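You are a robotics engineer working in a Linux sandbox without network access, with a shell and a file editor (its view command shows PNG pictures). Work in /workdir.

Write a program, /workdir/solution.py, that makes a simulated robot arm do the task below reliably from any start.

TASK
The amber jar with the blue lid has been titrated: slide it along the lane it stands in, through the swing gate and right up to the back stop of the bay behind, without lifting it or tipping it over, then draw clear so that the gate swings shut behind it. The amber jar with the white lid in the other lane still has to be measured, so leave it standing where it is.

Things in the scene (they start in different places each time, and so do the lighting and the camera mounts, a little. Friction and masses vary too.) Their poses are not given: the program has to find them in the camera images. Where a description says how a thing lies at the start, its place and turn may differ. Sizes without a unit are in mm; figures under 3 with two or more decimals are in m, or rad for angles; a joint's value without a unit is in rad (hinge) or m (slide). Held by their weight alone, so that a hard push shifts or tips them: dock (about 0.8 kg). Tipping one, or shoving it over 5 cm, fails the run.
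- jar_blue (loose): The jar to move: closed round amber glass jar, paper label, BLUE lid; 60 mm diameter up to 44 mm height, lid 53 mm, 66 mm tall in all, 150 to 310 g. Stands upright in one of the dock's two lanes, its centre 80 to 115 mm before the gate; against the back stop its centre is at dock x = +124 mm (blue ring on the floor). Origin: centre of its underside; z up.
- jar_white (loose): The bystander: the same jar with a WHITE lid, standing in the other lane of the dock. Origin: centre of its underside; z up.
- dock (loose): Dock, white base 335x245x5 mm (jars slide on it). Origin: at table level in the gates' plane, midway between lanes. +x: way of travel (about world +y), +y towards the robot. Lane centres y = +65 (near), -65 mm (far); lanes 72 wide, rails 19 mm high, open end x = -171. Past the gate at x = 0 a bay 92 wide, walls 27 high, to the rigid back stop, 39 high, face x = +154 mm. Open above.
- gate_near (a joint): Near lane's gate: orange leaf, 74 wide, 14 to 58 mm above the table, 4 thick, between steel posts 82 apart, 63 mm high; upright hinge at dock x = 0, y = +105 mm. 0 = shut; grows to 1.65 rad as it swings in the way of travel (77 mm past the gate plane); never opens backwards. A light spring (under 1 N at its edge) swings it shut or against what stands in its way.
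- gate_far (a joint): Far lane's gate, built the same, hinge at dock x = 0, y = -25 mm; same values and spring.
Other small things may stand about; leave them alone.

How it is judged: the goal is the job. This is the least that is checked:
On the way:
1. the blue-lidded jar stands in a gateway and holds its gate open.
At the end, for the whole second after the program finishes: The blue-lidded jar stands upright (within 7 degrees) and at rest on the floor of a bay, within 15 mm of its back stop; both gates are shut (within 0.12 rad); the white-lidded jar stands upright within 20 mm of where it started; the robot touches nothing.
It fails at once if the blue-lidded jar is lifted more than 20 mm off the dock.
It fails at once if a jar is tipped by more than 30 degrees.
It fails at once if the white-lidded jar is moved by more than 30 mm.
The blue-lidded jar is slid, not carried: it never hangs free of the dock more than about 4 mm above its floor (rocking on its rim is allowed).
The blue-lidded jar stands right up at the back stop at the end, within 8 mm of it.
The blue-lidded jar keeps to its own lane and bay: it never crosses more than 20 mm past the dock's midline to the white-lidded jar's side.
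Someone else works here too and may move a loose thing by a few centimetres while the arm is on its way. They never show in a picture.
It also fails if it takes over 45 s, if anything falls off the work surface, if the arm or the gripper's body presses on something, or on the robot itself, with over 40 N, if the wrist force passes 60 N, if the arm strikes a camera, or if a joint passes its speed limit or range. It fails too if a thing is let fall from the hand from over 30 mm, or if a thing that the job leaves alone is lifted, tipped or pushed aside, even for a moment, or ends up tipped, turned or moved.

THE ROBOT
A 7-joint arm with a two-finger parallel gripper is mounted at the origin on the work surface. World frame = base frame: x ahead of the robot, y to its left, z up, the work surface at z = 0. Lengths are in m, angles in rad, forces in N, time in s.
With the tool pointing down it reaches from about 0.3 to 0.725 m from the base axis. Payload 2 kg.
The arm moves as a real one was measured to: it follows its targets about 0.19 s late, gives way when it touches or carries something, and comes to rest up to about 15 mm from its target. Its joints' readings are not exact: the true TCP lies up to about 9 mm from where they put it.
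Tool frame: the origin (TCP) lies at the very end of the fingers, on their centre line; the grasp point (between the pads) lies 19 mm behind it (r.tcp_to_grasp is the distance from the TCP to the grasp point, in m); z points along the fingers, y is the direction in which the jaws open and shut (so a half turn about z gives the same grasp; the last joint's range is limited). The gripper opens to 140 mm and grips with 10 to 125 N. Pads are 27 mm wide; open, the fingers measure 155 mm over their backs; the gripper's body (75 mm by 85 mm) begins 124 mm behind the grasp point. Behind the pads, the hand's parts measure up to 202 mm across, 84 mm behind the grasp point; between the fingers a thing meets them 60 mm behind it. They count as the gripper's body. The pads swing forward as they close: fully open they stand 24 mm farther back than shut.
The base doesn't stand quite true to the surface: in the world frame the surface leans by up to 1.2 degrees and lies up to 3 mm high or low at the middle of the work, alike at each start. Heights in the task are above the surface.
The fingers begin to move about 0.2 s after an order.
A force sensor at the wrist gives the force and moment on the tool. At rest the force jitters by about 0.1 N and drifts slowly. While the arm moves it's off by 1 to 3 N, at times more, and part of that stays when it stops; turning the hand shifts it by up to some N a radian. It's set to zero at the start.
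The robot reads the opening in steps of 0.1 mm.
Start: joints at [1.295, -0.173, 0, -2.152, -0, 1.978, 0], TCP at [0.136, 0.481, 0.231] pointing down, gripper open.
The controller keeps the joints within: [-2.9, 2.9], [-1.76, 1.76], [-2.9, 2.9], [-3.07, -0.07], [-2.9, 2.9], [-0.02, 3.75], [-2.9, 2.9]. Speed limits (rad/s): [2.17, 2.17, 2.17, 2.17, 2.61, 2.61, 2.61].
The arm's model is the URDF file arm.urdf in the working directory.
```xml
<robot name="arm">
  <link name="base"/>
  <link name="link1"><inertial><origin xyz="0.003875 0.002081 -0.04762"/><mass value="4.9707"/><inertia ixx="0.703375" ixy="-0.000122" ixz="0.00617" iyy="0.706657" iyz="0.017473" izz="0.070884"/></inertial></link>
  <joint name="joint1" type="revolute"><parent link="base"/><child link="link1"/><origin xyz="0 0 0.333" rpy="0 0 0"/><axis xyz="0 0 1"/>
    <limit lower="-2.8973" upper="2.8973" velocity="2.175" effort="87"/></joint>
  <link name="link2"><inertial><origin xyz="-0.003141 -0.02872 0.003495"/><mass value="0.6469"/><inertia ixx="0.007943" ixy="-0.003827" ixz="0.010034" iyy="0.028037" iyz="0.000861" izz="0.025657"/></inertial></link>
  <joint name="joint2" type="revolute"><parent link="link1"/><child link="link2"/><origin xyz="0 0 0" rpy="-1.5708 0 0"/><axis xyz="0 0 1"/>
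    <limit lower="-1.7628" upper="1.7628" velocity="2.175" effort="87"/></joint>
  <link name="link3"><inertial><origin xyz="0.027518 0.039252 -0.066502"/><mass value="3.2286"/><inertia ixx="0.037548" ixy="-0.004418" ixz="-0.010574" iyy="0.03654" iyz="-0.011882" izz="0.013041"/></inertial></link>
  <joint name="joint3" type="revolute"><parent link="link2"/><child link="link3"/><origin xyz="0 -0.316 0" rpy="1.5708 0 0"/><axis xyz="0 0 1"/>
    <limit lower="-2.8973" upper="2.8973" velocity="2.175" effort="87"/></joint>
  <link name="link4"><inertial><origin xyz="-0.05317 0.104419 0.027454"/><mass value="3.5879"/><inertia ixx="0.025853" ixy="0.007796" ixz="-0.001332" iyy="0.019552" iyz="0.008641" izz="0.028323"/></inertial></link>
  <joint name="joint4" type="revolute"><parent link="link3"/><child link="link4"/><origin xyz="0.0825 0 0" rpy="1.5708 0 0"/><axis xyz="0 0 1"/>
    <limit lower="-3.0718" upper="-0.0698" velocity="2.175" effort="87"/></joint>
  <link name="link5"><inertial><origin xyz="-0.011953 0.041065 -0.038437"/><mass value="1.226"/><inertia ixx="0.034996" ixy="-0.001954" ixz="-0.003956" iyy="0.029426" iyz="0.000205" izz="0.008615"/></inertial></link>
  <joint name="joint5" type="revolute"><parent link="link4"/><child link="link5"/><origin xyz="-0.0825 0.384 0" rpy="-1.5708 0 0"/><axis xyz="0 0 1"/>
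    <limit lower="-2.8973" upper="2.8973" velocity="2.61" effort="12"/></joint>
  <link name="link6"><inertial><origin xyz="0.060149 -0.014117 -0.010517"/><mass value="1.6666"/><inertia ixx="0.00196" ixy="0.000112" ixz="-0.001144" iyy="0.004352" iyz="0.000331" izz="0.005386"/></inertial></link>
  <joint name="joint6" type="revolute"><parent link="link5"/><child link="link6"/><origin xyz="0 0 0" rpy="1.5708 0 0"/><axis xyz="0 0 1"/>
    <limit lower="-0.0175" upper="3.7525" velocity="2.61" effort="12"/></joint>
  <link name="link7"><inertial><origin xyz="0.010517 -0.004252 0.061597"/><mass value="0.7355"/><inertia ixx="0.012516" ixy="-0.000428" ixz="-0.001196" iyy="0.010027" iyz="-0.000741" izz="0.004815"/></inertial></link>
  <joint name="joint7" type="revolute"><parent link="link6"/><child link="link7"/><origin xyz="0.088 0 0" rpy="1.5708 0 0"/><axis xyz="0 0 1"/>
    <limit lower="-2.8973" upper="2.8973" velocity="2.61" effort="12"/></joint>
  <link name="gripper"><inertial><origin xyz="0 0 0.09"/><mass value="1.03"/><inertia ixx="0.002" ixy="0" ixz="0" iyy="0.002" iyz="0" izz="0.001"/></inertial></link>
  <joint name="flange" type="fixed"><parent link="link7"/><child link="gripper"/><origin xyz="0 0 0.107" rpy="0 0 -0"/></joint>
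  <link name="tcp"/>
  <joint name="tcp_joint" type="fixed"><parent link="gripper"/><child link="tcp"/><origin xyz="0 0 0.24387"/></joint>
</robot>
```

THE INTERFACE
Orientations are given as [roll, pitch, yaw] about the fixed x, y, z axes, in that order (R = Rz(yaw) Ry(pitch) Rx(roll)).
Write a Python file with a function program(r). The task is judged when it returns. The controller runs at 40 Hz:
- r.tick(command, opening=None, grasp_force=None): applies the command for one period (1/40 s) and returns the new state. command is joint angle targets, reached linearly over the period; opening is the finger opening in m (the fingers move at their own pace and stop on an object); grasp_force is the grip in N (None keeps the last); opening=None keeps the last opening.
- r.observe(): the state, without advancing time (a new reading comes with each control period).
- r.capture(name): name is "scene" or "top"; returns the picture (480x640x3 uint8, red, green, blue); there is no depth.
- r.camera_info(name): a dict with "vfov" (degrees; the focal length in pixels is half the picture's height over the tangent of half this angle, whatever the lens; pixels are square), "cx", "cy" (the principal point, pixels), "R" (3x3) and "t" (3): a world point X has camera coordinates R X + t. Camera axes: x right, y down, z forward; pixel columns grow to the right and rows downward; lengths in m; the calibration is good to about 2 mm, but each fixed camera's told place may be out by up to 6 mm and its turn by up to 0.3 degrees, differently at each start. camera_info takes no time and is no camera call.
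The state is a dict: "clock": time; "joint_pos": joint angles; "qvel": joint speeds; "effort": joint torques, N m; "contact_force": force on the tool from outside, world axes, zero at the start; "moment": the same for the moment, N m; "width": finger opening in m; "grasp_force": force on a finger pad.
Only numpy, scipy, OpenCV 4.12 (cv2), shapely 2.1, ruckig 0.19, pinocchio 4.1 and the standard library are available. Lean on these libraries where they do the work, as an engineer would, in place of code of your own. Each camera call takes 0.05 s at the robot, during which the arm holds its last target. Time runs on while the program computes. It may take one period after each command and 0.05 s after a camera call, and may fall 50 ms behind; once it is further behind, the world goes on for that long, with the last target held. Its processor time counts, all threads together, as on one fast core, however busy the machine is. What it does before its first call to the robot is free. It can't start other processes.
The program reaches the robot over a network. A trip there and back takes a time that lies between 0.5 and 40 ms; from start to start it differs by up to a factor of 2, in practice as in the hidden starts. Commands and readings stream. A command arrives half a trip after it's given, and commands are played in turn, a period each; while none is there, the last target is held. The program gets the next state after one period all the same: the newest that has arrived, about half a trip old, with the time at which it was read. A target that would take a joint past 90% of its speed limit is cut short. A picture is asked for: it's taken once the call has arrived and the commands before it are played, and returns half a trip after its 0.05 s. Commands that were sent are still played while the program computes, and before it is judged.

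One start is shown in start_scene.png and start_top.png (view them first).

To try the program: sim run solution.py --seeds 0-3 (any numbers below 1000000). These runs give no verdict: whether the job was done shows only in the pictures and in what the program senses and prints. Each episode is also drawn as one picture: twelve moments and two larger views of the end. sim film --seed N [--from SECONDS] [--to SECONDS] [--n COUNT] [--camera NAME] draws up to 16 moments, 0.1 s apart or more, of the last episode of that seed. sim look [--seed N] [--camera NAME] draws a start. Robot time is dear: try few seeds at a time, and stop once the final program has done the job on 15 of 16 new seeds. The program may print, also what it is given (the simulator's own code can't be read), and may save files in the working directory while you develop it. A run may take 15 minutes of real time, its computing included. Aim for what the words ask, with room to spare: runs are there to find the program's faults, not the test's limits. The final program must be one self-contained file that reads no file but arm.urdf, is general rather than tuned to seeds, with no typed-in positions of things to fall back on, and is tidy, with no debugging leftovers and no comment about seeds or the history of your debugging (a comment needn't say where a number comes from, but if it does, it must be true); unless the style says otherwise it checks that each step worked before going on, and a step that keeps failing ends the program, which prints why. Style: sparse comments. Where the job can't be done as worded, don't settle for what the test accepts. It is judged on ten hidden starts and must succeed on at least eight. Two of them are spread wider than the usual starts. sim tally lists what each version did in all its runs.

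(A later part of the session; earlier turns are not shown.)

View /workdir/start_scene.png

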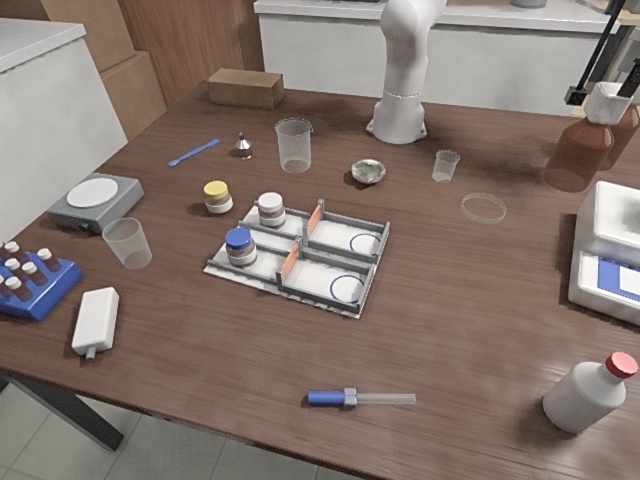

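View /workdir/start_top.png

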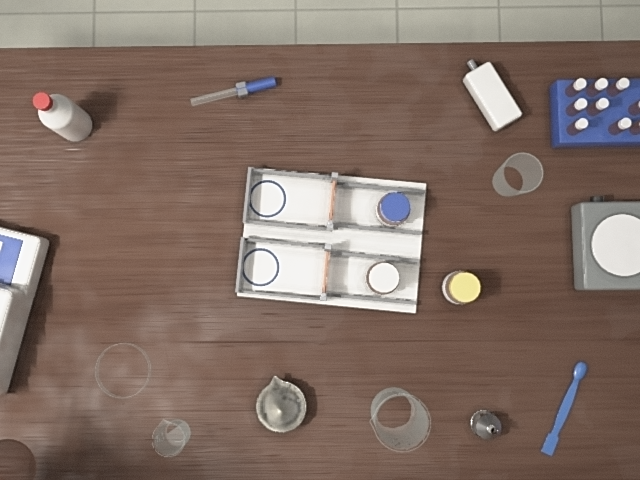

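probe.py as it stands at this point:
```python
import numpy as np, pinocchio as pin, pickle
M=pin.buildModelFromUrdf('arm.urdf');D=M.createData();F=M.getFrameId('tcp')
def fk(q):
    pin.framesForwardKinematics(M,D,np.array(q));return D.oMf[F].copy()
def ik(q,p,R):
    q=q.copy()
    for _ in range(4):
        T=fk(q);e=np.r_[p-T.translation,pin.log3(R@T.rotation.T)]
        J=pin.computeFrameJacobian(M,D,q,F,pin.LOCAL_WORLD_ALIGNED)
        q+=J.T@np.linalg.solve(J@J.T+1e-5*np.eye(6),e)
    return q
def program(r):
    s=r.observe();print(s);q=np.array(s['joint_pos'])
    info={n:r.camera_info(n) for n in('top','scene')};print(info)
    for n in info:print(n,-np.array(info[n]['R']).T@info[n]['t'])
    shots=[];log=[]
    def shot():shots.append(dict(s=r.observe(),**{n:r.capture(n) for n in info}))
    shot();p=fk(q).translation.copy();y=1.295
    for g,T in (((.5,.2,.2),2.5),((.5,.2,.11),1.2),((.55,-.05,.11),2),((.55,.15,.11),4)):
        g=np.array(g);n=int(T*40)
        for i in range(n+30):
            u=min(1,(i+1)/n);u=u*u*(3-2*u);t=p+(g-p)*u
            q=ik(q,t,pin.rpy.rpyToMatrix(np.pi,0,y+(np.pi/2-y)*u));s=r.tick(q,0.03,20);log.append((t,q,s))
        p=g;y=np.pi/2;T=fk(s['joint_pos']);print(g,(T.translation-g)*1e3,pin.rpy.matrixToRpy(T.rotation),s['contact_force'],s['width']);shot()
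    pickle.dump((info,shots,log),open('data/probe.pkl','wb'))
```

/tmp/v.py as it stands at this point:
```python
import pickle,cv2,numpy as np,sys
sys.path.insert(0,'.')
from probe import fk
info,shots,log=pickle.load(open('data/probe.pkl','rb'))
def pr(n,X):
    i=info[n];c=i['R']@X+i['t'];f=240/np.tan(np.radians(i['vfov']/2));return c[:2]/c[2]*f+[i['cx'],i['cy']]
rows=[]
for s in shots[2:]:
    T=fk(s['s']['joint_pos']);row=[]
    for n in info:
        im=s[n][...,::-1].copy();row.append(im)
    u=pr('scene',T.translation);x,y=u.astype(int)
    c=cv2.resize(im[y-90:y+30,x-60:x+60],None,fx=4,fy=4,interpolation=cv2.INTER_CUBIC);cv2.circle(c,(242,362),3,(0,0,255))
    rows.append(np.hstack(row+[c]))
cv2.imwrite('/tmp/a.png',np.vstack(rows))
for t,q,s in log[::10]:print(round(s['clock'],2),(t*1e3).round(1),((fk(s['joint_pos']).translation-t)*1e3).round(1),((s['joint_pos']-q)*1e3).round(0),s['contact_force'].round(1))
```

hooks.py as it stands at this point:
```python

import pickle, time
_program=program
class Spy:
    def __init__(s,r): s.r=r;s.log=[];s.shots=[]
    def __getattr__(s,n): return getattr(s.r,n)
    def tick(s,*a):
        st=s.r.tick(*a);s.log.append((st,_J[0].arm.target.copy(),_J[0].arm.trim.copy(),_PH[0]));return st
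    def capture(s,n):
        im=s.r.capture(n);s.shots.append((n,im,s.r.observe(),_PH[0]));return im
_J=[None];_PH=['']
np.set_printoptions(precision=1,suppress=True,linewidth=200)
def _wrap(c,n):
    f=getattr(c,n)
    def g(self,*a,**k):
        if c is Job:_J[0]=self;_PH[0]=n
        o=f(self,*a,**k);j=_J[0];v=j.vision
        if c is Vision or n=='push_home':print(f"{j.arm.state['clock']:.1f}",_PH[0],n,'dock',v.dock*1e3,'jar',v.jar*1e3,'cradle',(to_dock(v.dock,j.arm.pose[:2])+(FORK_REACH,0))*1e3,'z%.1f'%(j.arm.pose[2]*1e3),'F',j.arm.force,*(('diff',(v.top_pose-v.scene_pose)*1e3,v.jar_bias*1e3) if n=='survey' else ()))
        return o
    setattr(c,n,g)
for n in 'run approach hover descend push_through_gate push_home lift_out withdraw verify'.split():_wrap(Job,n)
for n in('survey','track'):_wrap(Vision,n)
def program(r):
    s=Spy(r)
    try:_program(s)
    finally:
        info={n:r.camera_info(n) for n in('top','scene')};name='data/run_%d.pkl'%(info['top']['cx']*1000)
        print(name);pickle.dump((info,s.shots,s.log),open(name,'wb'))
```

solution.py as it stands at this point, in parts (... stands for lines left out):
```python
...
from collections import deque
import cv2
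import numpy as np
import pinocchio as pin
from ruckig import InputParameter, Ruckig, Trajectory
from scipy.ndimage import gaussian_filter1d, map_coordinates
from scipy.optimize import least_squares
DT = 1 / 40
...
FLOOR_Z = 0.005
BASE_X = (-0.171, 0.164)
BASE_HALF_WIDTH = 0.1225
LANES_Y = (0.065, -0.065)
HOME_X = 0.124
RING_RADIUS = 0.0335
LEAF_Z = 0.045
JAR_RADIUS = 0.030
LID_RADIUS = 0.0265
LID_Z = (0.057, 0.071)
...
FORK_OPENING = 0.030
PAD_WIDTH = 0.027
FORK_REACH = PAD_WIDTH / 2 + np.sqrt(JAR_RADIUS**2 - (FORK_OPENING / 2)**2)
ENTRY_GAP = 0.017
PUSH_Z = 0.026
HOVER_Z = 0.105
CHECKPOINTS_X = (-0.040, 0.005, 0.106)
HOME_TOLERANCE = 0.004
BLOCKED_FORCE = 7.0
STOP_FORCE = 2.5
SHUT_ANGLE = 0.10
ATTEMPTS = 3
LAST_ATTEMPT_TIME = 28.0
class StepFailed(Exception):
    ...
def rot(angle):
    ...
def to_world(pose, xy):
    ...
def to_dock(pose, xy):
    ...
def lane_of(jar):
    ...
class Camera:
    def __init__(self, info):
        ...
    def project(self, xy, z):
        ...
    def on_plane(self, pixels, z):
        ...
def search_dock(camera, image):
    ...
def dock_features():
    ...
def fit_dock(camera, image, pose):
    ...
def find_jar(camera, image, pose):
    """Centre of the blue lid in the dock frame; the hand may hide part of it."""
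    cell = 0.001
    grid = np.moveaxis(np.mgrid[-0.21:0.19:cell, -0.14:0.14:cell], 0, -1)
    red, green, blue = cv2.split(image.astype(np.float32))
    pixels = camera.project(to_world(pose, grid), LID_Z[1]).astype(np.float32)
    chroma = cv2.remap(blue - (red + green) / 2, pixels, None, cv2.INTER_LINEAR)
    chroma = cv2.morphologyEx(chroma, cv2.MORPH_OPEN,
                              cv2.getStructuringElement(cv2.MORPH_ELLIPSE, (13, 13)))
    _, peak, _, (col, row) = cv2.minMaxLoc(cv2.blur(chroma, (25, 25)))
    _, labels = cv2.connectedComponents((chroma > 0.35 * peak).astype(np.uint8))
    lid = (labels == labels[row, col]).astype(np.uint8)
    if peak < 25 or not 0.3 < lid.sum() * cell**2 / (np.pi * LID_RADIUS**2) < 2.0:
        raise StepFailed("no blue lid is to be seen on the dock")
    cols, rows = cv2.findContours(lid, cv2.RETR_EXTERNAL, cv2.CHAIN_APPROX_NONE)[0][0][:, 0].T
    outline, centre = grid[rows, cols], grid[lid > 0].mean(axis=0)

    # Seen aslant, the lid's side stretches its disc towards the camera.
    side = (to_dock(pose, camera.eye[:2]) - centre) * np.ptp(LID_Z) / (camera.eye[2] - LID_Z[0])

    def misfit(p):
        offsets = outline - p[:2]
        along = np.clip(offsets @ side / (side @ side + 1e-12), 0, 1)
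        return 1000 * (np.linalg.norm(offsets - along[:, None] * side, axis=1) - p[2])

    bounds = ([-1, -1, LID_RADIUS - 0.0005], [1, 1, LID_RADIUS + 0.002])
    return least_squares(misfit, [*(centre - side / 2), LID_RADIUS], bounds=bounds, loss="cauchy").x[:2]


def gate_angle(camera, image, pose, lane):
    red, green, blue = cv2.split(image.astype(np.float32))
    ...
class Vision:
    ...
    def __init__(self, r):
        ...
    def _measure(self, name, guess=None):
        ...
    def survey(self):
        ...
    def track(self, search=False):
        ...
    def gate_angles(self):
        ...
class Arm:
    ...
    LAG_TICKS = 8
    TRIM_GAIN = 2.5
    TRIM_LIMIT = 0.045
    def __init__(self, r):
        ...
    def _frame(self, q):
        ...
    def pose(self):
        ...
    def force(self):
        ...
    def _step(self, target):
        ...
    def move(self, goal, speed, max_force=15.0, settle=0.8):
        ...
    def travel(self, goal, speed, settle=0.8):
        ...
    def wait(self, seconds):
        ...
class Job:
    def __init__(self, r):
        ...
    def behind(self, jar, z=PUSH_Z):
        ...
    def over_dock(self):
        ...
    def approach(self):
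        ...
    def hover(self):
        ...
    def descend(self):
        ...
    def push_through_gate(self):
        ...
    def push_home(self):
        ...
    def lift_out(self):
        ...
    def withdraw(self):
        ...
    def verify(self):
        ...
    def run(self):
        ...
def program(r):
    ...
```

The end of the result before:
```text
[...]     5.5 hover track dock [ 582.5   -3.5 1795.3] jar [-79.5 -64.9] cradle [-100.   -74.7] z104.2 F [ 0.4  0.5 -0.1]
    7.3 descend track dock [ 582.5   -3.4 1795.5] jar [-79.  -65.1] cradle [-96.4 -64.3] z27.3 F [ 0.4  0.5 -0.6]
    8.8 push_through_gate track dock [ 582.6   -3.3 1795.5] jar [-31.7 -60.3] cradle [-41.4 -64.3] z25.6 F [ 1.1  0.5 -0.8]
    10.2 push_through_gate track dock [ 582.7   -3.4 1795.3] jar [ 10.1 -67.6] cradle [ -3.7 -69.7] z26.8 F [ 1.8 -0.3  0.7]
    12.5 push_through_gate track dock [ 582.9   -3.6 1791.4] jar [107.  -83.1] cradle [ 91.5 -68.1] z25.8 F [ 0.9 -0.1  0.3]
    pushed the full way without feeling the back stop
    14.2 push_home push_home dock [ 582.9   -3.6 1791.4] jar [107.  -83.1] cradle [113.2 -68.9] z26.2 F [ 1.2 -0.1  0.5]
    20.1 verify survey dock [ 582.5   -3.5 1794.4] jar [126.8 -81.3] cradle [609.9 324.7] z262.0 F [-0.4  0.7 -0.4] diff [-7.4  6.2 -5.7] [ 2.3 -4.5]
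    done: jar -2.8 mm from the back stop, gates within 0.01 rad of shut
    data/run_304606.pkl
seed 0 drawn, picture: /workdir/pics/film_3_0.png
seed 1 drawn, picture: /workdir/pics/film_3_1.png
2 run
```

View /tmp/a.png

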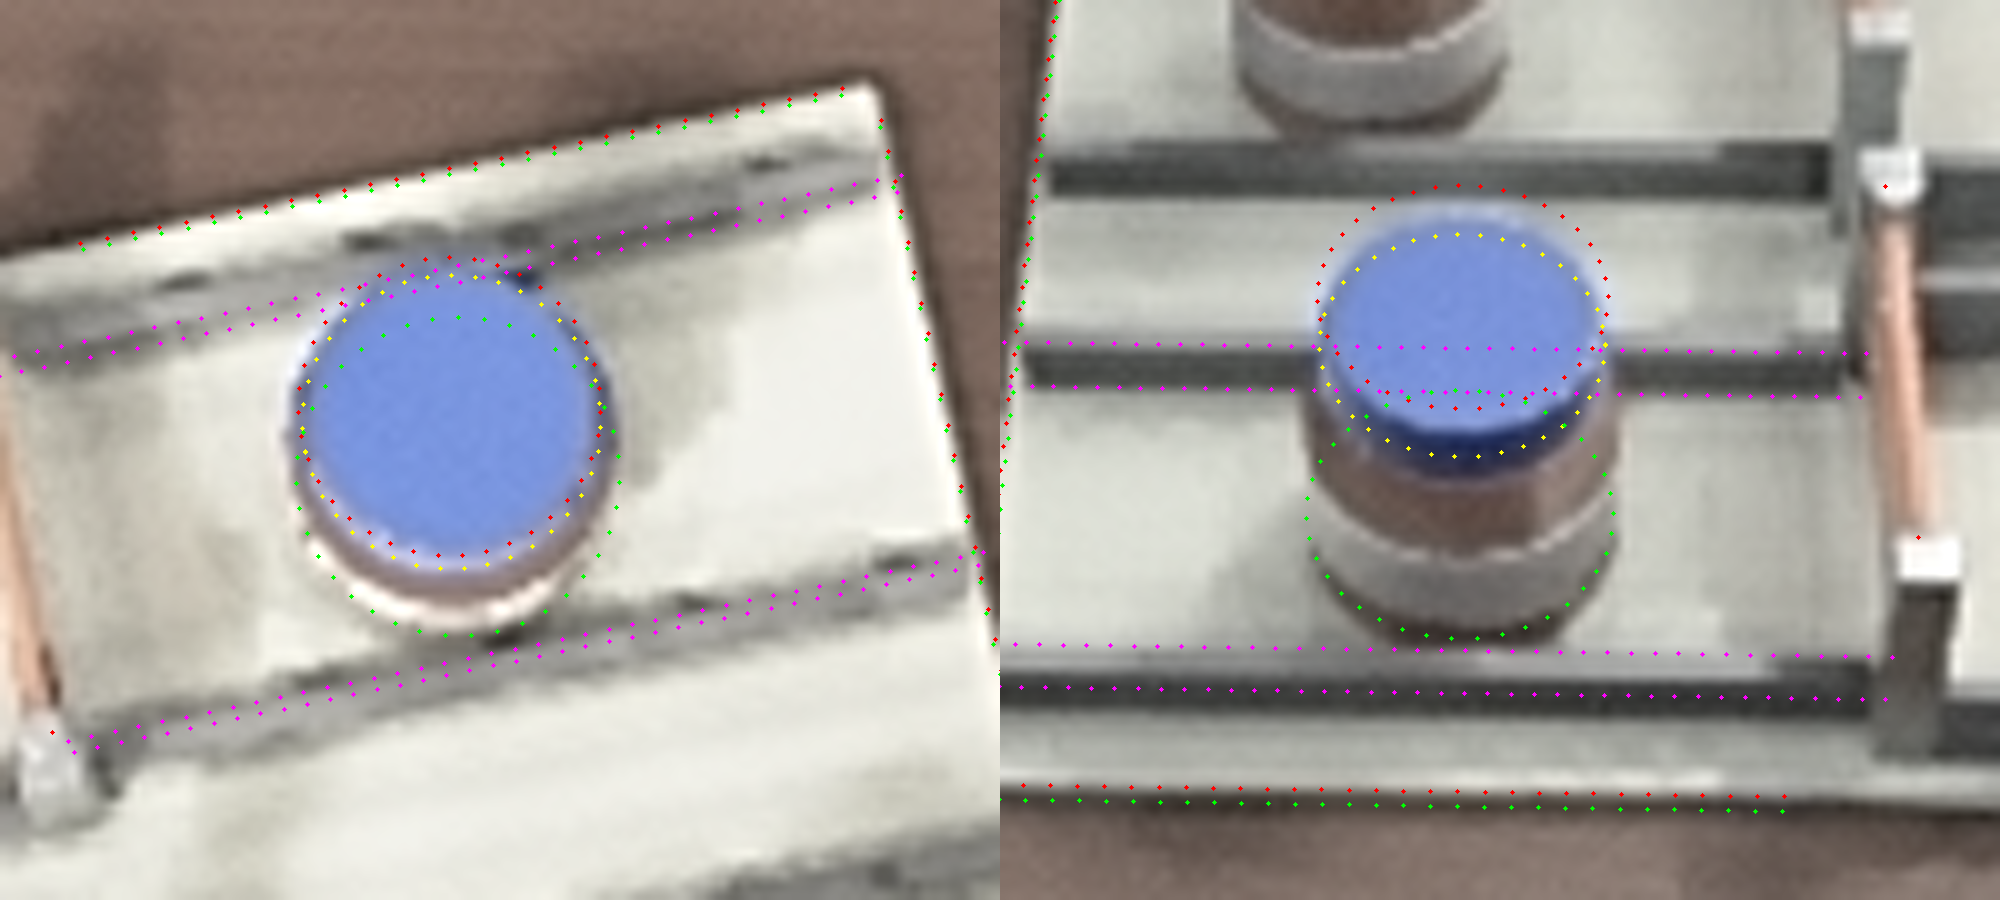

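View /workdir/pics/film_3_0.png

```bash
cd /workdir; python3 - <<'E'
s=open('solution.py').read()
s=s.replace("chroma > 0.35 * peak","chroma > 0.5 * peak")
s=s.replace("(side @ side + 1e-12), 0, 1)","(side @ side + 1e-12), 0, p[3])")
s=s.replace("the lid's side stretches its disc towards the camera.","the lid's side, as far as it is lit, stretches its disc towards the camera.")
s=s.replace("""([-1, -1, LID_RADIUS - 0.0005], [1, 1, LID_RADIUS + 0.002])""","""([-1, -1, LID_RADIUS - 0.002, 0], [1, 1, LID_RADIUS + 0.001, 1])""")
s=s.replace("[*(centre - side / 2), LID_RADIUS]","[*(centre - side / 4), LID_RADIUS, 0.5]")
open('solution.py','w').write(s)
E
sed -i "s/info\['top'\]\['cx'\]\*1000/info['top']['t'][2]*1e6/" hooks.py
cat > /tmp/t3.py <<'E'
import pickle,sys,time
sys.path.insert(0,'.')
from solution import *
from probe import fk
np.set_printoptions(precision=1,suppress=True,linewidth=200)
rows=[]
for f in sys.argv[1:]:
  info,shots,log=pickle.load(open(f,'rb'));out=[]
  for n,im,st,ph in shots:
    cam=Camera(info[n]);p=fit_dock(cam,im,search_dock(cam,im));j=find_jar(cam,im,p);print(n,ph,p*1e3,j*1e3)
    o=cam.project(to_world(p,j),.04).astype(int)-45
    V=cv2.resize(im[o[1]:o[1]+85,o[0]:o[0]+80,::-1],None,fx=5,fy=5,interpolation=cv2.INTER_CUBIC)
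    a=np.linspace(0,6.28,30);C=np.c_[np.cos(a),np.sin(a)]
    for Q,z,col in[(dock_features()[0],.005,(0,0,255)),(j+C*.0265,.071,(0,0,255)),(j+C*.03,.005,(0,255,0))]:
        for u in cam.project(to_world(p,Q),z):cv2.circle(V,tuple(((u-o+.5)*5).astype(int)),1,col,-1)
    T=fk(st['joint_pos'])
    for x in(-.0135,.0135):
      for y in(-.0225,.0225):
        w=T.act(np.array([x,y,0]));cv2.circle(V,tuple(((cam.project(w[:2],w[2])-o+.5)*5).astype(int)),3,(0,255,255),-1)
    out.append(V)
  out=(out+[V*0]*10)[:10];rows+=[np.hstack(out[:5]),np.hstack(out[5:])]
cv2.imwrite('/tmp/a.png',np.vstack(rows))
E
cat > /tmp/t4.py <<'E'
import pickle,sys
sys.path.insert(0,'.')
from solution import *
from probe import fk
np.set_printoptions(precision=1,suppress=True,linewidth=200)
info,shots,log=pickle.load(open(sys.argv[1],'rb'))
for st,t,trim,ph in log[::5]:
  if ph in sys.argv[2:]:
    T=fk(st['joint_pos']);R=pin.rpy.rpyToMatrix(0,0,t[3])
    print('%.2f'%st['clock'],ph[:9],t[:3]@R*1e3,(T.translation-t[:3])@R*1e3,st['contact_force']@R,(trim*1e3).round())
E
python3 /tmp/t3.py data/run_304606.pkl;python3 /tmp/t4.py data/run_304606.pkl hover descend push_through_gate push_home lift_out
```

View /tmp/a.png

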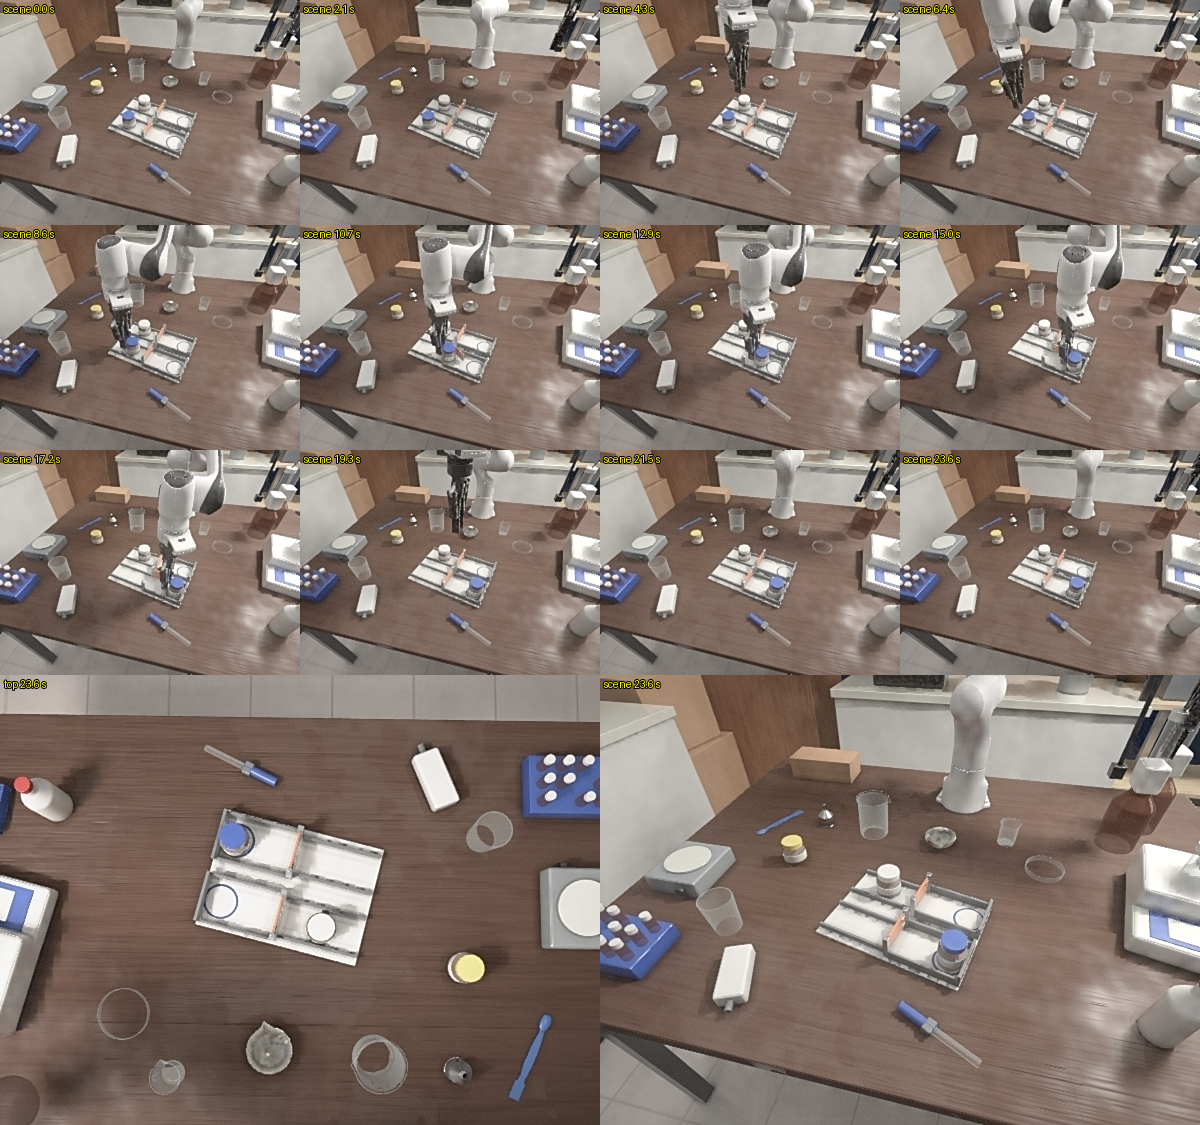

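```text
top run [ 591.2  -75.8 1322.8] [-94.8 -62.6]
scene run [ 586.1  -79.1 1346.4] [-95.4 -60.9]
scene hover [ 586.1  -79.1 1346.5] [-95.4 -61.2]
scene descend [ 586.1  -78.8 1346.7] [-96.  -61.1]
scene push_through_gate [ 586.2  -79.5 1348.4] [-37.8 -57.8]
scene push_through_gate [ 586.   -79.1 1348.3] [  3.  -62.9]
scene push_through_gate [ 585.9  -78.6 1345.6] [100.7 -60. ]
top verify [ 590.4  -77.1 1323.8] [127.2 -61.1]
scene verify [ 585.8  -79.4 1343.4] [125.6 -59.8]
top verify [ 590.4  -77.1 1323.8] [127.2 -61.1]
3.57 hover [  66.8 -591.   220.7] [  2.4  -2.5 -14.7] [-1.6 -1.  -0.7] [-12.  36.  19.  45.  -0. -30. -12.]
3.69 hover [  64.7 -591.9  219. ] [  3.5  -4.  -11.9] [-0.4 -0.3 -0.7] [-10.  26.  17.  44.  -0. -37. -12.]
3.82 hover [  54.7 -596.1  211.4] [14.9 -0.2  0.1] [ 0.7 -0.4  0.1] [ -8.  16.  15.  39.  -0. -38. -12.]
3.94 hover [  35.7 -604.1  196.9] [31.2  6.6 16. ] [ 1.6  0.9 -0.7] [ -8.   6.  12.  31.  -0. -37. -12.]
4.07 hover [  12.4 -613.9  179.1] [41.8 15.6 31.3] [1.  0.3 2. ] [ -8.  -1.  10.  22.  -0. -32. -13.]
4.19 hover [ -11.1 -623.8  161.1] [42.4 21.9 39.2] [-0.2 -0.5  1.2] [ -8.  -2.   7.  13.  -0. -20. -15.]
4.32 hover [ -34.7 -633.7  143.1] [38.5 23.  38.9] [0.1 0.1 0.8] [ -7.   1.   5.   7.  -0.  -5. -16.]
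4.44 hover [ -57.7 -643.4  125.6] [34.4 23.5 32.5] [-0.6  0.  -0.1] [ -5.   5.   2.   5.  -0.   6. -16.]
4.57 hover [ -75.2 -650.7  112.2] [27.8 22.3 21.8] [ 0.2 -0.3 -1.2] [ -2.   9.   1.   9.  -0.  11. -15.]
4.69 hover [ -83.4 -654.1  106. ] [16.4 16.6  8.9] [-1.9  0.3 -0.4] [  1.  13.  -0.  16.  -0.  11. -14.]
4.82 hover [ -84.6 -654.7  105. ] [ 5.2  8.9 -1.6] [-1.  -0.2 -1.3] [  3.  16.  -1.  25.  -0.   9. -14.]
4.94 hover [ -84.6 -654.7  105. ] [ 1.1  2.5 -4.8] [-0.2 -0.3 -0.4] [  4.  17.  -2.  30.  -0.   7. -14.]
5.07 hover [ -84.6 -654.7  105. ] [ 0.6 -2.4 -2.3] [-0.4 -0.3 -0.8] [  5.  15.  -3.  31.  -0.   5. -14.]
5.19 hover [ -84.6 -654.7  105. ] [ 0.2 -5.7  0.8] [-0.7  0.3  0.2] [  5.  13.  -4.  28.  -0.   3. -14.]
5.32 hover [ -84.6 -654.7  105. ] [ 0.  -6.7  1.7] [ 0.1  0.1 -0. ] [  6.  10.  -5.  24.  -0.   2. -14.]
5.44 hover [ -84.6 -654.7  105. ] [ 0.  -6.7  1.7] [ 0.1  0.4 -0.1] [  7.   8.  -6.  20.  -0.   0. -14.]
5.57 hover [ -84.6 -654.7  105. ] [ 0.  -6.7  1.7] [ 0.   0.2 -0. ] [  7.   6.  -7.  16.  -0.  -2. -14.]
5.91 descend [ -84.6 -654.7  104.9] [ 0.  -6.6  1.8] [ 0.1  0.2 -0.2] [  8.   4.  -8.  12.  -0.  -3. -14.]
6.03 descend [ -84.6 -654.7  101. ] [ 0.  -6.4  5.6] [0.2 0.1 0. ] [  9.   1.  -9.   8.  -0.  -5. -14.]
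6.16 descend [ -84.6 -654.7   93.6] [ 0.3 -4.6 11.3] [0.1 0.3 0.5] [  9.  -1. -10.   4.  -0.  -6. -14.]
6.28 descend [ -84.6 -654.8   86.1] [ 0.8 -0.3 13.9] [-0.2  0.8  0.4] [ 10.  -2. -11.   1.  -0.  -6. -14.]
6.41 descend [ -84.6 -654.8   78.6] [ 1.4  4.4 14.3] [0.  0.4 0.1] [ 11.  -2. -12.  -1.  -0.  -1. -14.]
6.53 descend [ -84.6 -654.9   71.1] [ 1.5  5.8 13.8] [-0.7  0.8  0.2] [ 11.  -2. -13.  -3.  -0.   7. -14.]
6.66 descend [ -84.5 -654.9   63.6] [ 1.4  5.  12.7] [ 0.5 -0.7  0.1] [ 12.  -1. -14.  -4.  -0.  14. -14.]
6.78 descend [ -84.5 -655.    56.1] [ 1.2  3.4 11.7] [-0.4  0.5 -0.1] [ 13.  -1. -15.  -5.  -0.  20. -14.]
6.91 descend [ -84.5 -655.    48.6] [ 0.9  2.  11.3] [0.3 0.7 0.6] [ 13.  -1. -16.  -6.  -0.  23. -14.]
7.03 descend [ -84.5 -655.1   41.1] [ 0.5  1.  11.3] [-0.4 -0.4  0.1] [ 14.  -1. -17.  -6.  -0.  24. -14.]
7.16 descend [ -84.5 -655.1   33.6] [ 0.1  0.4 11.7] [0.9 0.  1.1] [ 15.  -1. -18.  -6.  -0.  25. -14.]
7.28 descend [ -84.5 -655.1   27.1] [-0.2  0.1 11.1] [ 0.  -0.1 -0.1] [ 15.  -1. -18.  -6.  -0.  25. -14.]
7.41 descend [ -84.5 -655.1   26. ] [-0.3  0.1  5.3] [0.4 0.5 0. ] [ 16.  -1. -19.  -5.  -0.  25. -14.]
7.65 push_thro [ -84.4 -655.1   26. ] [-0.3  0.1 -0.9] [ 0.2  0.  -0.2] [ 17.  -0. -20.  -5.  -0.  25. -14.]
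7.78 push_thro [ -81.9 -655.2   26. ] [-2.9 -0.1 -0.8] [0.4 0.  0. ] [ 18.  -1. -20.  -6.  -0.  25. -14.]
7.90 push_thro [ -75.7 -655.2   26. ] [-8.2 -0.2 -0.8] [0.2 0.1 0.2] [ 18.  -1. -21.  -6.  -0.  24. -14.]
8.03 push_thro [ -69.5 -655.3   26. ] [-10.8  -0.6  -0.8] [-0.1  0.3 -0.4] [ 19.  -2. -21.  -6.  -0.  24. -13.]
8.15 push_thro [ -63.2 -655.4   26. ] [-10.9  -1.2  -0.8] [-0.6  0.7 -0.1] [ 20.  -3. -22.  -7.  -0.  24.  -9.]
8.28 push_thro [ -57.  -655.5   26. ] [-10.8  -2.1  -0.8] [-0.6 -0.   0.2] [ 21.  -5. -22. -10.  -0.  24.  -3.]
8.40 push_thro [ -50.8 -655.5   26. ] [-11.1  -2.9  -0.8] [-0.8  0.2  1. ] [ 21.  -8. -22. -13.  -0.  24.   2.]
8.53 push_thro [ -44.5 -655.6   26. ] [-11.3  -3.5  -0.8] [-0.3  0.5  0.3] [ 21. -10. -22. -16.  -0.  25.   7.]
8.65 push_thro [ -38.3 -655.7   26. ] [-11.4  -3.4  -1.3] [-2.  -0.   0.7] [ 21. -13. -21. -20.  -0.  25.  10.]
8.78 push_thro [ -32.  -655.7   26. ] [-11.4  -3.2  -1.7] [-0.8 -1.   1.1] [ 21. -17. -21. -25.  -0.  26.  12.]
8.90 push_thro [ -25.8 -655.8   26. ] [-11.1  -2.7  -1.8] [-1.4 -0.   0.8] [ 21. -20. -20. -29.  -0.  26.  14.]
9.03 push_thro [ -19.5 -655.9   26. ] [-10.7  -1.9  -1.7] [-1.3 -0.1  0.9] [ 21. -23. -19. -32.  -0.  26.  14.]
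9.15 push_thro [ -13.8 -655.9   26. ] [-9.9 -1.6 -1.6] [-0.7 -0.8  0.5] [ 20. -26. -19. -34.  -0.  26.  14.]
9.28 push_thro [ -12.4 -656.    26. ] [-4.9 -1.1 -1.5] [-0.5 -0.5  0.5] [ 20. -27. -18. -35.  -0.  25.  13.]
9.40 push_thro [ -12.4 -656.    26. ] [-0.5 -0.3 -1.4] [-0.4 -0.   0. ] [ 19. -28. -18. -36.  -0.  24.  13.]
9.58 push_thro [ -11.6 -656.    26. ] [-0.3  0.5 -1.4] [-0.5 -0.4 -0.5] [ 19. -29. -17. -35.  -0.  23.  12.]
9.71 push_thro [  -6.4 -656.6   26. ] [-5.6  1.2 -1.4] [-0.7 -0.5 -0.8] [ 18. -29. -17. -35.  -0.  22.  12.]
9.83 push_thro [  -0.4 -657.3   26. ] [-10.7   1.9  -1.4] [-1.1 -0.4 -0.4] [ 17. -29. -16. -34.  -0.  21.  11.]
9.96 push_thro [   5.7 -658.    26. ] [-12.6   2.5  -1.3] [-1.2  0.2 -1.1] [ 17. -29. -16. -32.  -0.  19.  11.]
10.08 push_thro [  11.7 -658.7   26. ] [-12.3   3.1  -1.2] [-1.  -1.1 -0.9] [ 18. -28. -15. -29.  -0.  17.  12.]
10.21 push_thro [  17.7 -659.5   26. ] [-11.8   3.1  -0.8] [-1.6 -0.7 -1.3] [ 18. -27. -14. -26.  -0.  15.  13.]
10.33 push_thro [  23.7 -660.2   26. ] [-11.6   2.8  -0.3] [-2.2 -2.5 -2. ] [ 18. -24. -14. -21.  -0.  12.  13.]
10.46 push_thro [  27.4 -660.6   26. ] [-9.4  2.4  0.5] [-1.5 -1.2 -2.3] [ 19. -22. -13. -16.  -0.   7.  13.]
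10.58 push_thro [  27.5 -660.6   26. ] [-3.7  2.   0.9] [-1.6 -1.8 -1.7] [ 19. -18. -13. -10.  -0.   3.  13.]
10.71 push_thro [  27.5 -660.6   26. ] [-0.1  1.2  1.7] [-1.4 -1.5 -1.5] [ 19. -13. -12.  -3.  -0.  -2.  14.]
10.83 push_thro [  27.5 -660.6   26. ] [1.1 0.5 2.3] [-1.  -0.7 -1.4] [ 18.  -9. -12.   3.  -0.  -8.  13.]
10.96 push_thro [  27.5 -660.6   26. ] [1.1 0.2 2.5] [-0.8 -0.7 -1.5] [ 17.  -5. -11.   9.  -0. -13.  13.]
11.08 push_thro [  27.5 -660.6   26. ] [ 1.1 -0.1  2.6] [-1.1 -0.7 -1.6] [ 16.  -0. -11.  15.  -0. -18.  13.]
11.21 push_thro [  27.5 -660.6   26. ] [ 1.1 -0.5  2.3] [-0.8 -0.4 -1.4] [ 15.   4. -10.  21.  -0. -23.  12.]
11.33 push_thro [  27.5 -660.6   26. ] [ 1.1 -0.7  2.3] [-1.  -0.2 -1. ] [ 13.   7.  -9.  25.  -0. -28.  12.]
11.52 push_thro [  29.1 -660.6   26. ] [-0.5 -0.8  2.3] [-0.8 -0.2 -0.4] [ 12.  10.  -9.  28.  -0. -30.  12.]
11.64 push_thro [  35.  -660.6   26. ] [-6.3 -0.8  2.3] [-0.9 -0.1  0.4] [ 11.  11.  -8.  29.  -0. -31.  11.]
11.77 push_thro [  41.3 -660.6   26. ] [-11.7  -1.2   2.3] [-2.3 -0.9  0.3] [ 10.  13.  -8.  29.  -0. -31.  11.]
11.89 push_thro [  47.5 -660.6   26. ] [-14.6  -2.2   2.2] [-2.8 -1.4  0.7] [ 11.  13.  -7.  29.  -0. -32.  12.]
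12.02 push_thro [  53.8 -660.6   26. ] [-14.5  -2.7   2.3] [-2.7 -1.1  0.8] [ 13.  14.  -7.  28.  -0. -32.  13.]
12.14 push_thro [  60.1 -660.5   26. ] [-12.3  -2.4   2.3] [-1.7 -1.4  1.4] [ 14.  14.  -6.  27.  -0. -32.  15.]
12.27 push_thro [  66.3 -660.5   26. ] [-9.8 -1.4  2.3] [-0.9 -0.2  1.4] [ 14.  15.  -5.  26.  -0. -32.  15.]
12.39 push_thro [  72.6 -660.5   26. ] [-8.3 -0.9  2. ] [-1.  -0.2  1.4] [ 13.  15.  -5.  26.  -0. -31.  15.]
12.52 push_thro [  78.8 -660.5   26. ] [-8.3 -0.1  1.4] [-0.5 -0.6  1.6] [ 12.  16.  -4.  25.  -0. -31.  14.]
12.64 push_thro [  85.1 -660.5   26. ] [-9.2  0.6  0.4] [-1.  -0.3  1.8] [ 10.  17.  -4.  25.  -0. -31.  14.]
12.77 push_thro [  91.4 -660.5   26. ] [-10.1   1.1  -0.4] [-1.1 -0.3  1.7] [ 10.  17.  -3.  26.  -0. -30.  13.]
12.89 push_thro [  97.6 -660.5   26. ] [-10.8   1.3  -0.9] [-1.6 -0.3  1.4] [  9.  17.  -3.  27.  -0. -30.  13.]
13.02 push_thro [ 103.9 -660.5   26. ] [-10.9   1.4  -1. ] [-1.8 -1.   1.2] [  9.  17.  -2.  27.  -0. -30.  14.]
13.14 push_thro [ 110.2 -660.4   26. ] [-10.7   1.4  -0.9] [-1.6 -0.7  1.4] [  9.  17.  -1.  28.  -0. -30.  14.]
13.27 push_thro [ 116.4 -660.4   26. ] [-10.3   1.3  -0.8] [-0.7  0.4  0.9] [  8.  17.  -1.  29.  -0. -29.  14.]
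13.39 push_thro [ 122.7 -660.4   26. ] [-9.8  1.2 -0.8] [-0.9 -0.5  1.1] [  8.  17.  -0.  29.  -0. -29.  14.]
13.52 push_thro [ 127.5 -660.4   26. ] [-8.1  1.1 -0.7] [0.  0.4 0.9] [  7.  18.  -0.  30.  -0. -29.  14.]
13.64 push_thro [ 128.  -660.4   26. ] [-2.8  0.9 -0.7] [-1.3  0.   0.7] [  7.  18.  -0.  30.  -0. -29.  14.]
13.82 push_home [ 128.1 -660.4   26. ] [-0.5  0.7 -0.7] [-1.1 -0.2  0.8] [  7.  18.  -0.  31.  -0. -29.  14.]
13.95 push_home [ 129.9 -660.4   26. ] [-2.2  0.7 -0.7] [-1.   0.2  1. ] [  7.  17.  -0.  31.  -0. -28.  15.]
14.07 push_home [ 131.9 -660.3   26. ] [-4.   0.7 -0.7] [-1.2  0.   0.9] [  7.  17.  -0.  30.  -0. -27.  15.]
14.20 push_home [ 133.9 -660.3   26. ] [-5.   0.5 -0.6] [-1.3 -0.   0.7] [  8.  17.  -0.  30.  -0. -27.  16.]
14.32 push_home [ 135.9 -660.3   26. ] [-4.8  0.3 -0.6] [-1.3 -0.1  0.4] [  8.  16.  -0.  30.  -0. -26.  16.]
14.45 push_home [ 137.8 -660.2   26. ] [-4.1  0.1 -0.6] [-1.4 -0.2  0.3] [  9.  16.  -0.  30.  -0. -26.  17.]
14.57 push_home [ 139.8 -660.2   26. ] [-3.1  0.  -0.5] [-1.5 -0.2  0.5] [  9.  16.  -0.  30.  -0. -26.  17.]
14.70 push_home [ 141.8 -660.2   26. ] [-2.4 -0.1 -0.5] [-0.9 -0.2  0.1] [  9.  16.  -0.  30.  -0. -26.  17.]
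14.82 push_home [ 143.8 -660.1   26. ] [-2.1 -0.1 -0.5] [-1.   0.1  0.5] [  9.  15.  -0.  30.  -0. -27.  17.]
14.95 push_home [ 145.8 -660.1   26. ] [-2.2 -0.1 -0.4] [-1.1 -0.2  0.1] [  9.  15.  -0.  30.  -0. -27.  16.]
15.07 push_home [ 147.8 -660.1   26. ] [-2.5 -0.  -0.4] [-1.1 -0.   0.4] [  8.  15.  -0.  30.  -0. -28.  16.]
15.20 push_home [ 149.7 -660.    26. ] [-2.9 -0.  -0.4] [-1.3 -0.2  0.3] [  8.  15.  -0.  31.  -0. -28.  16.]
15.32 push_home [ 151.7 -660.    26. ] [-3.1  0.  -0.4] [-1.1 -0.  -0.1] [  8.  15.  -0.  31.  -0. -28.  16.]
15.45 push_home [ 153.7 -660.    26. ] [-3.2  0.1 -0.3] [-0.8 -0.3  0.1] [  8.  14.  -0.  31.  -0. -28.  16.]
15.57 push_home [ 154.8 -659.9   26. ] [-2.2  0.1 -0.3] [-1.2 -0.3  0. ] [  8.  14.  -0.  31.  -0. -29.  16.]
15.70 lift_out [ 154.4 -659.9   26. ] [-0.5  0.2 -0.3] [-1.8 -0.6 -0. ] [  8.  14.  -0.  31.  -0. -29.  16.]
15.82 lift_out [ 150.4 -659.9   26. ] [ 3.5  0.2 -0.3] [-1.9 -0.6 -0.2] [  8.  14.  -0.  31.  -0. -29.  16.]
15.95 lift_out [ 147.8 -659.9   26. ] [ 6.   0.2 -0.3] [-0.9 -0.4 -0. ] [  9.  14.  -0.  31.  -0. -28.  16.]
16.07 lift_out [ 147.8 -659.9   26. ] [ 5.9  0.2 -0.3] [-0.4 -0.1  0.1] [  8.  13.   0.  30.  -0. -28.  15.]
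16.20 lift_out [ 147.8 -659.9   26. ] [ 5.8  0.2 -0.3] [-0.  -0.2 -0.1] [  5.  12.   0.  28.  -0. -27.  12.]
16.32 lift_out [ 147.8 -659.9   26. ] [ 5.6  0.1 -0.3] [ 0.7 -0.   0.1] [  2.  11.   0.  26.  -0. -25.   9.]
16.45 lift_out [ 147.8 -659.9   26. ] [ 5.3  0.1 -0.3] [ 1.5 -0.4 -0.2] [ -0.   9.   0.  23.  -0. -24.   6.]
16.57 lift_out [ 147.8 -659.9   26. ] [ 5.1 -0.  -0.3] [ 2.4 -0.7 -0.2] [ -2.   8.   0.  21.  -0. -23.   3.]
16.70 lift_out [ 147.8 -659.9   26. ] [ 4.9 -0.1 -0.3] [ 3.1 -0.6 -0.2] [ -5.   6.   0.  19.  -0. -22.   1.]
16.82 lift_out [ 147.8 -659.9   26. ] [ 4.7 -0.1 -0.3] [ 3.8 -0.9 -0.3] [ -7.   5.   0.  16.  -0. -21.  -2.]
16.95 lift_out [ 147.8 -659.9   28.8] [ 4.5 -0.2 -3.1] [ 4.2 -1.1 -0.4] [ -9.   3.   0.  14.  -0. -20.  -5.]
17.07 lift_out [ 147.8 -659.9   39.4] [  4.1  -0.6 -13.3] [ 3.9 -1.  -1.2] [-11.   2.   0.  12.  -0. -18.  -8.]
17.20 lift_out [ 147.8 -659.9   51.9] [  2.3  -2.7 -23.9] [ 0.4 -0.6 -1.1] [-12.  -1.   0.   9.  -0. -18. -11.]
17.32 lift_out [ 147.8 -659.9   64.4] [ -2.6  -4.5 -28.5] [ 0.2  0.1 -1.3] [-12.  -6.   0.   6.  -0. -21. -14.]
17.45 lift_out [ 147.8 -659.9   76.9] [ -6.1  -5.2 -27.3] [-0.6 -0.1 -1.8] [-10. -13.   0.   3.  -0. -25. -15.]
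17.57 lift_out [ 147.8 -659.9   89.4] [ -6.7  -4.2 -23.2] [ 1.   0.5 -1.1] [ -7. -18.   0.  -1.  -0. -28. -16.]
17.70 lift_out [ 147.8 -659.9  100.7] [ -6.7  -1.9 -17.8] [-0.3  1.2  0.1] [ -3. -20.   0.  -3.  -0. -28. -16.]
17.82 lift_out [ 147.8 -659.9  104.9] [-5.6  0.1 -7.2] [ 0.  -0.3  0.7] [  0. -19.  -0.  -3.  -0. -27. -15.]
17.95 lift_out [ 147.8 -659.9  105. ] [-3.6  1.4  2.1] [0.9 0.5 1.5] [  3. -16.  -1.  -1.  -0. -26. -14.]
18.07 lift_out [ 147.8 -659.9  105. ] [-1.5  2.3  4.1] [ 0.6 -0.  -0.2] [  5. -12.  -2.   2.  -0. -25. -13.]
```

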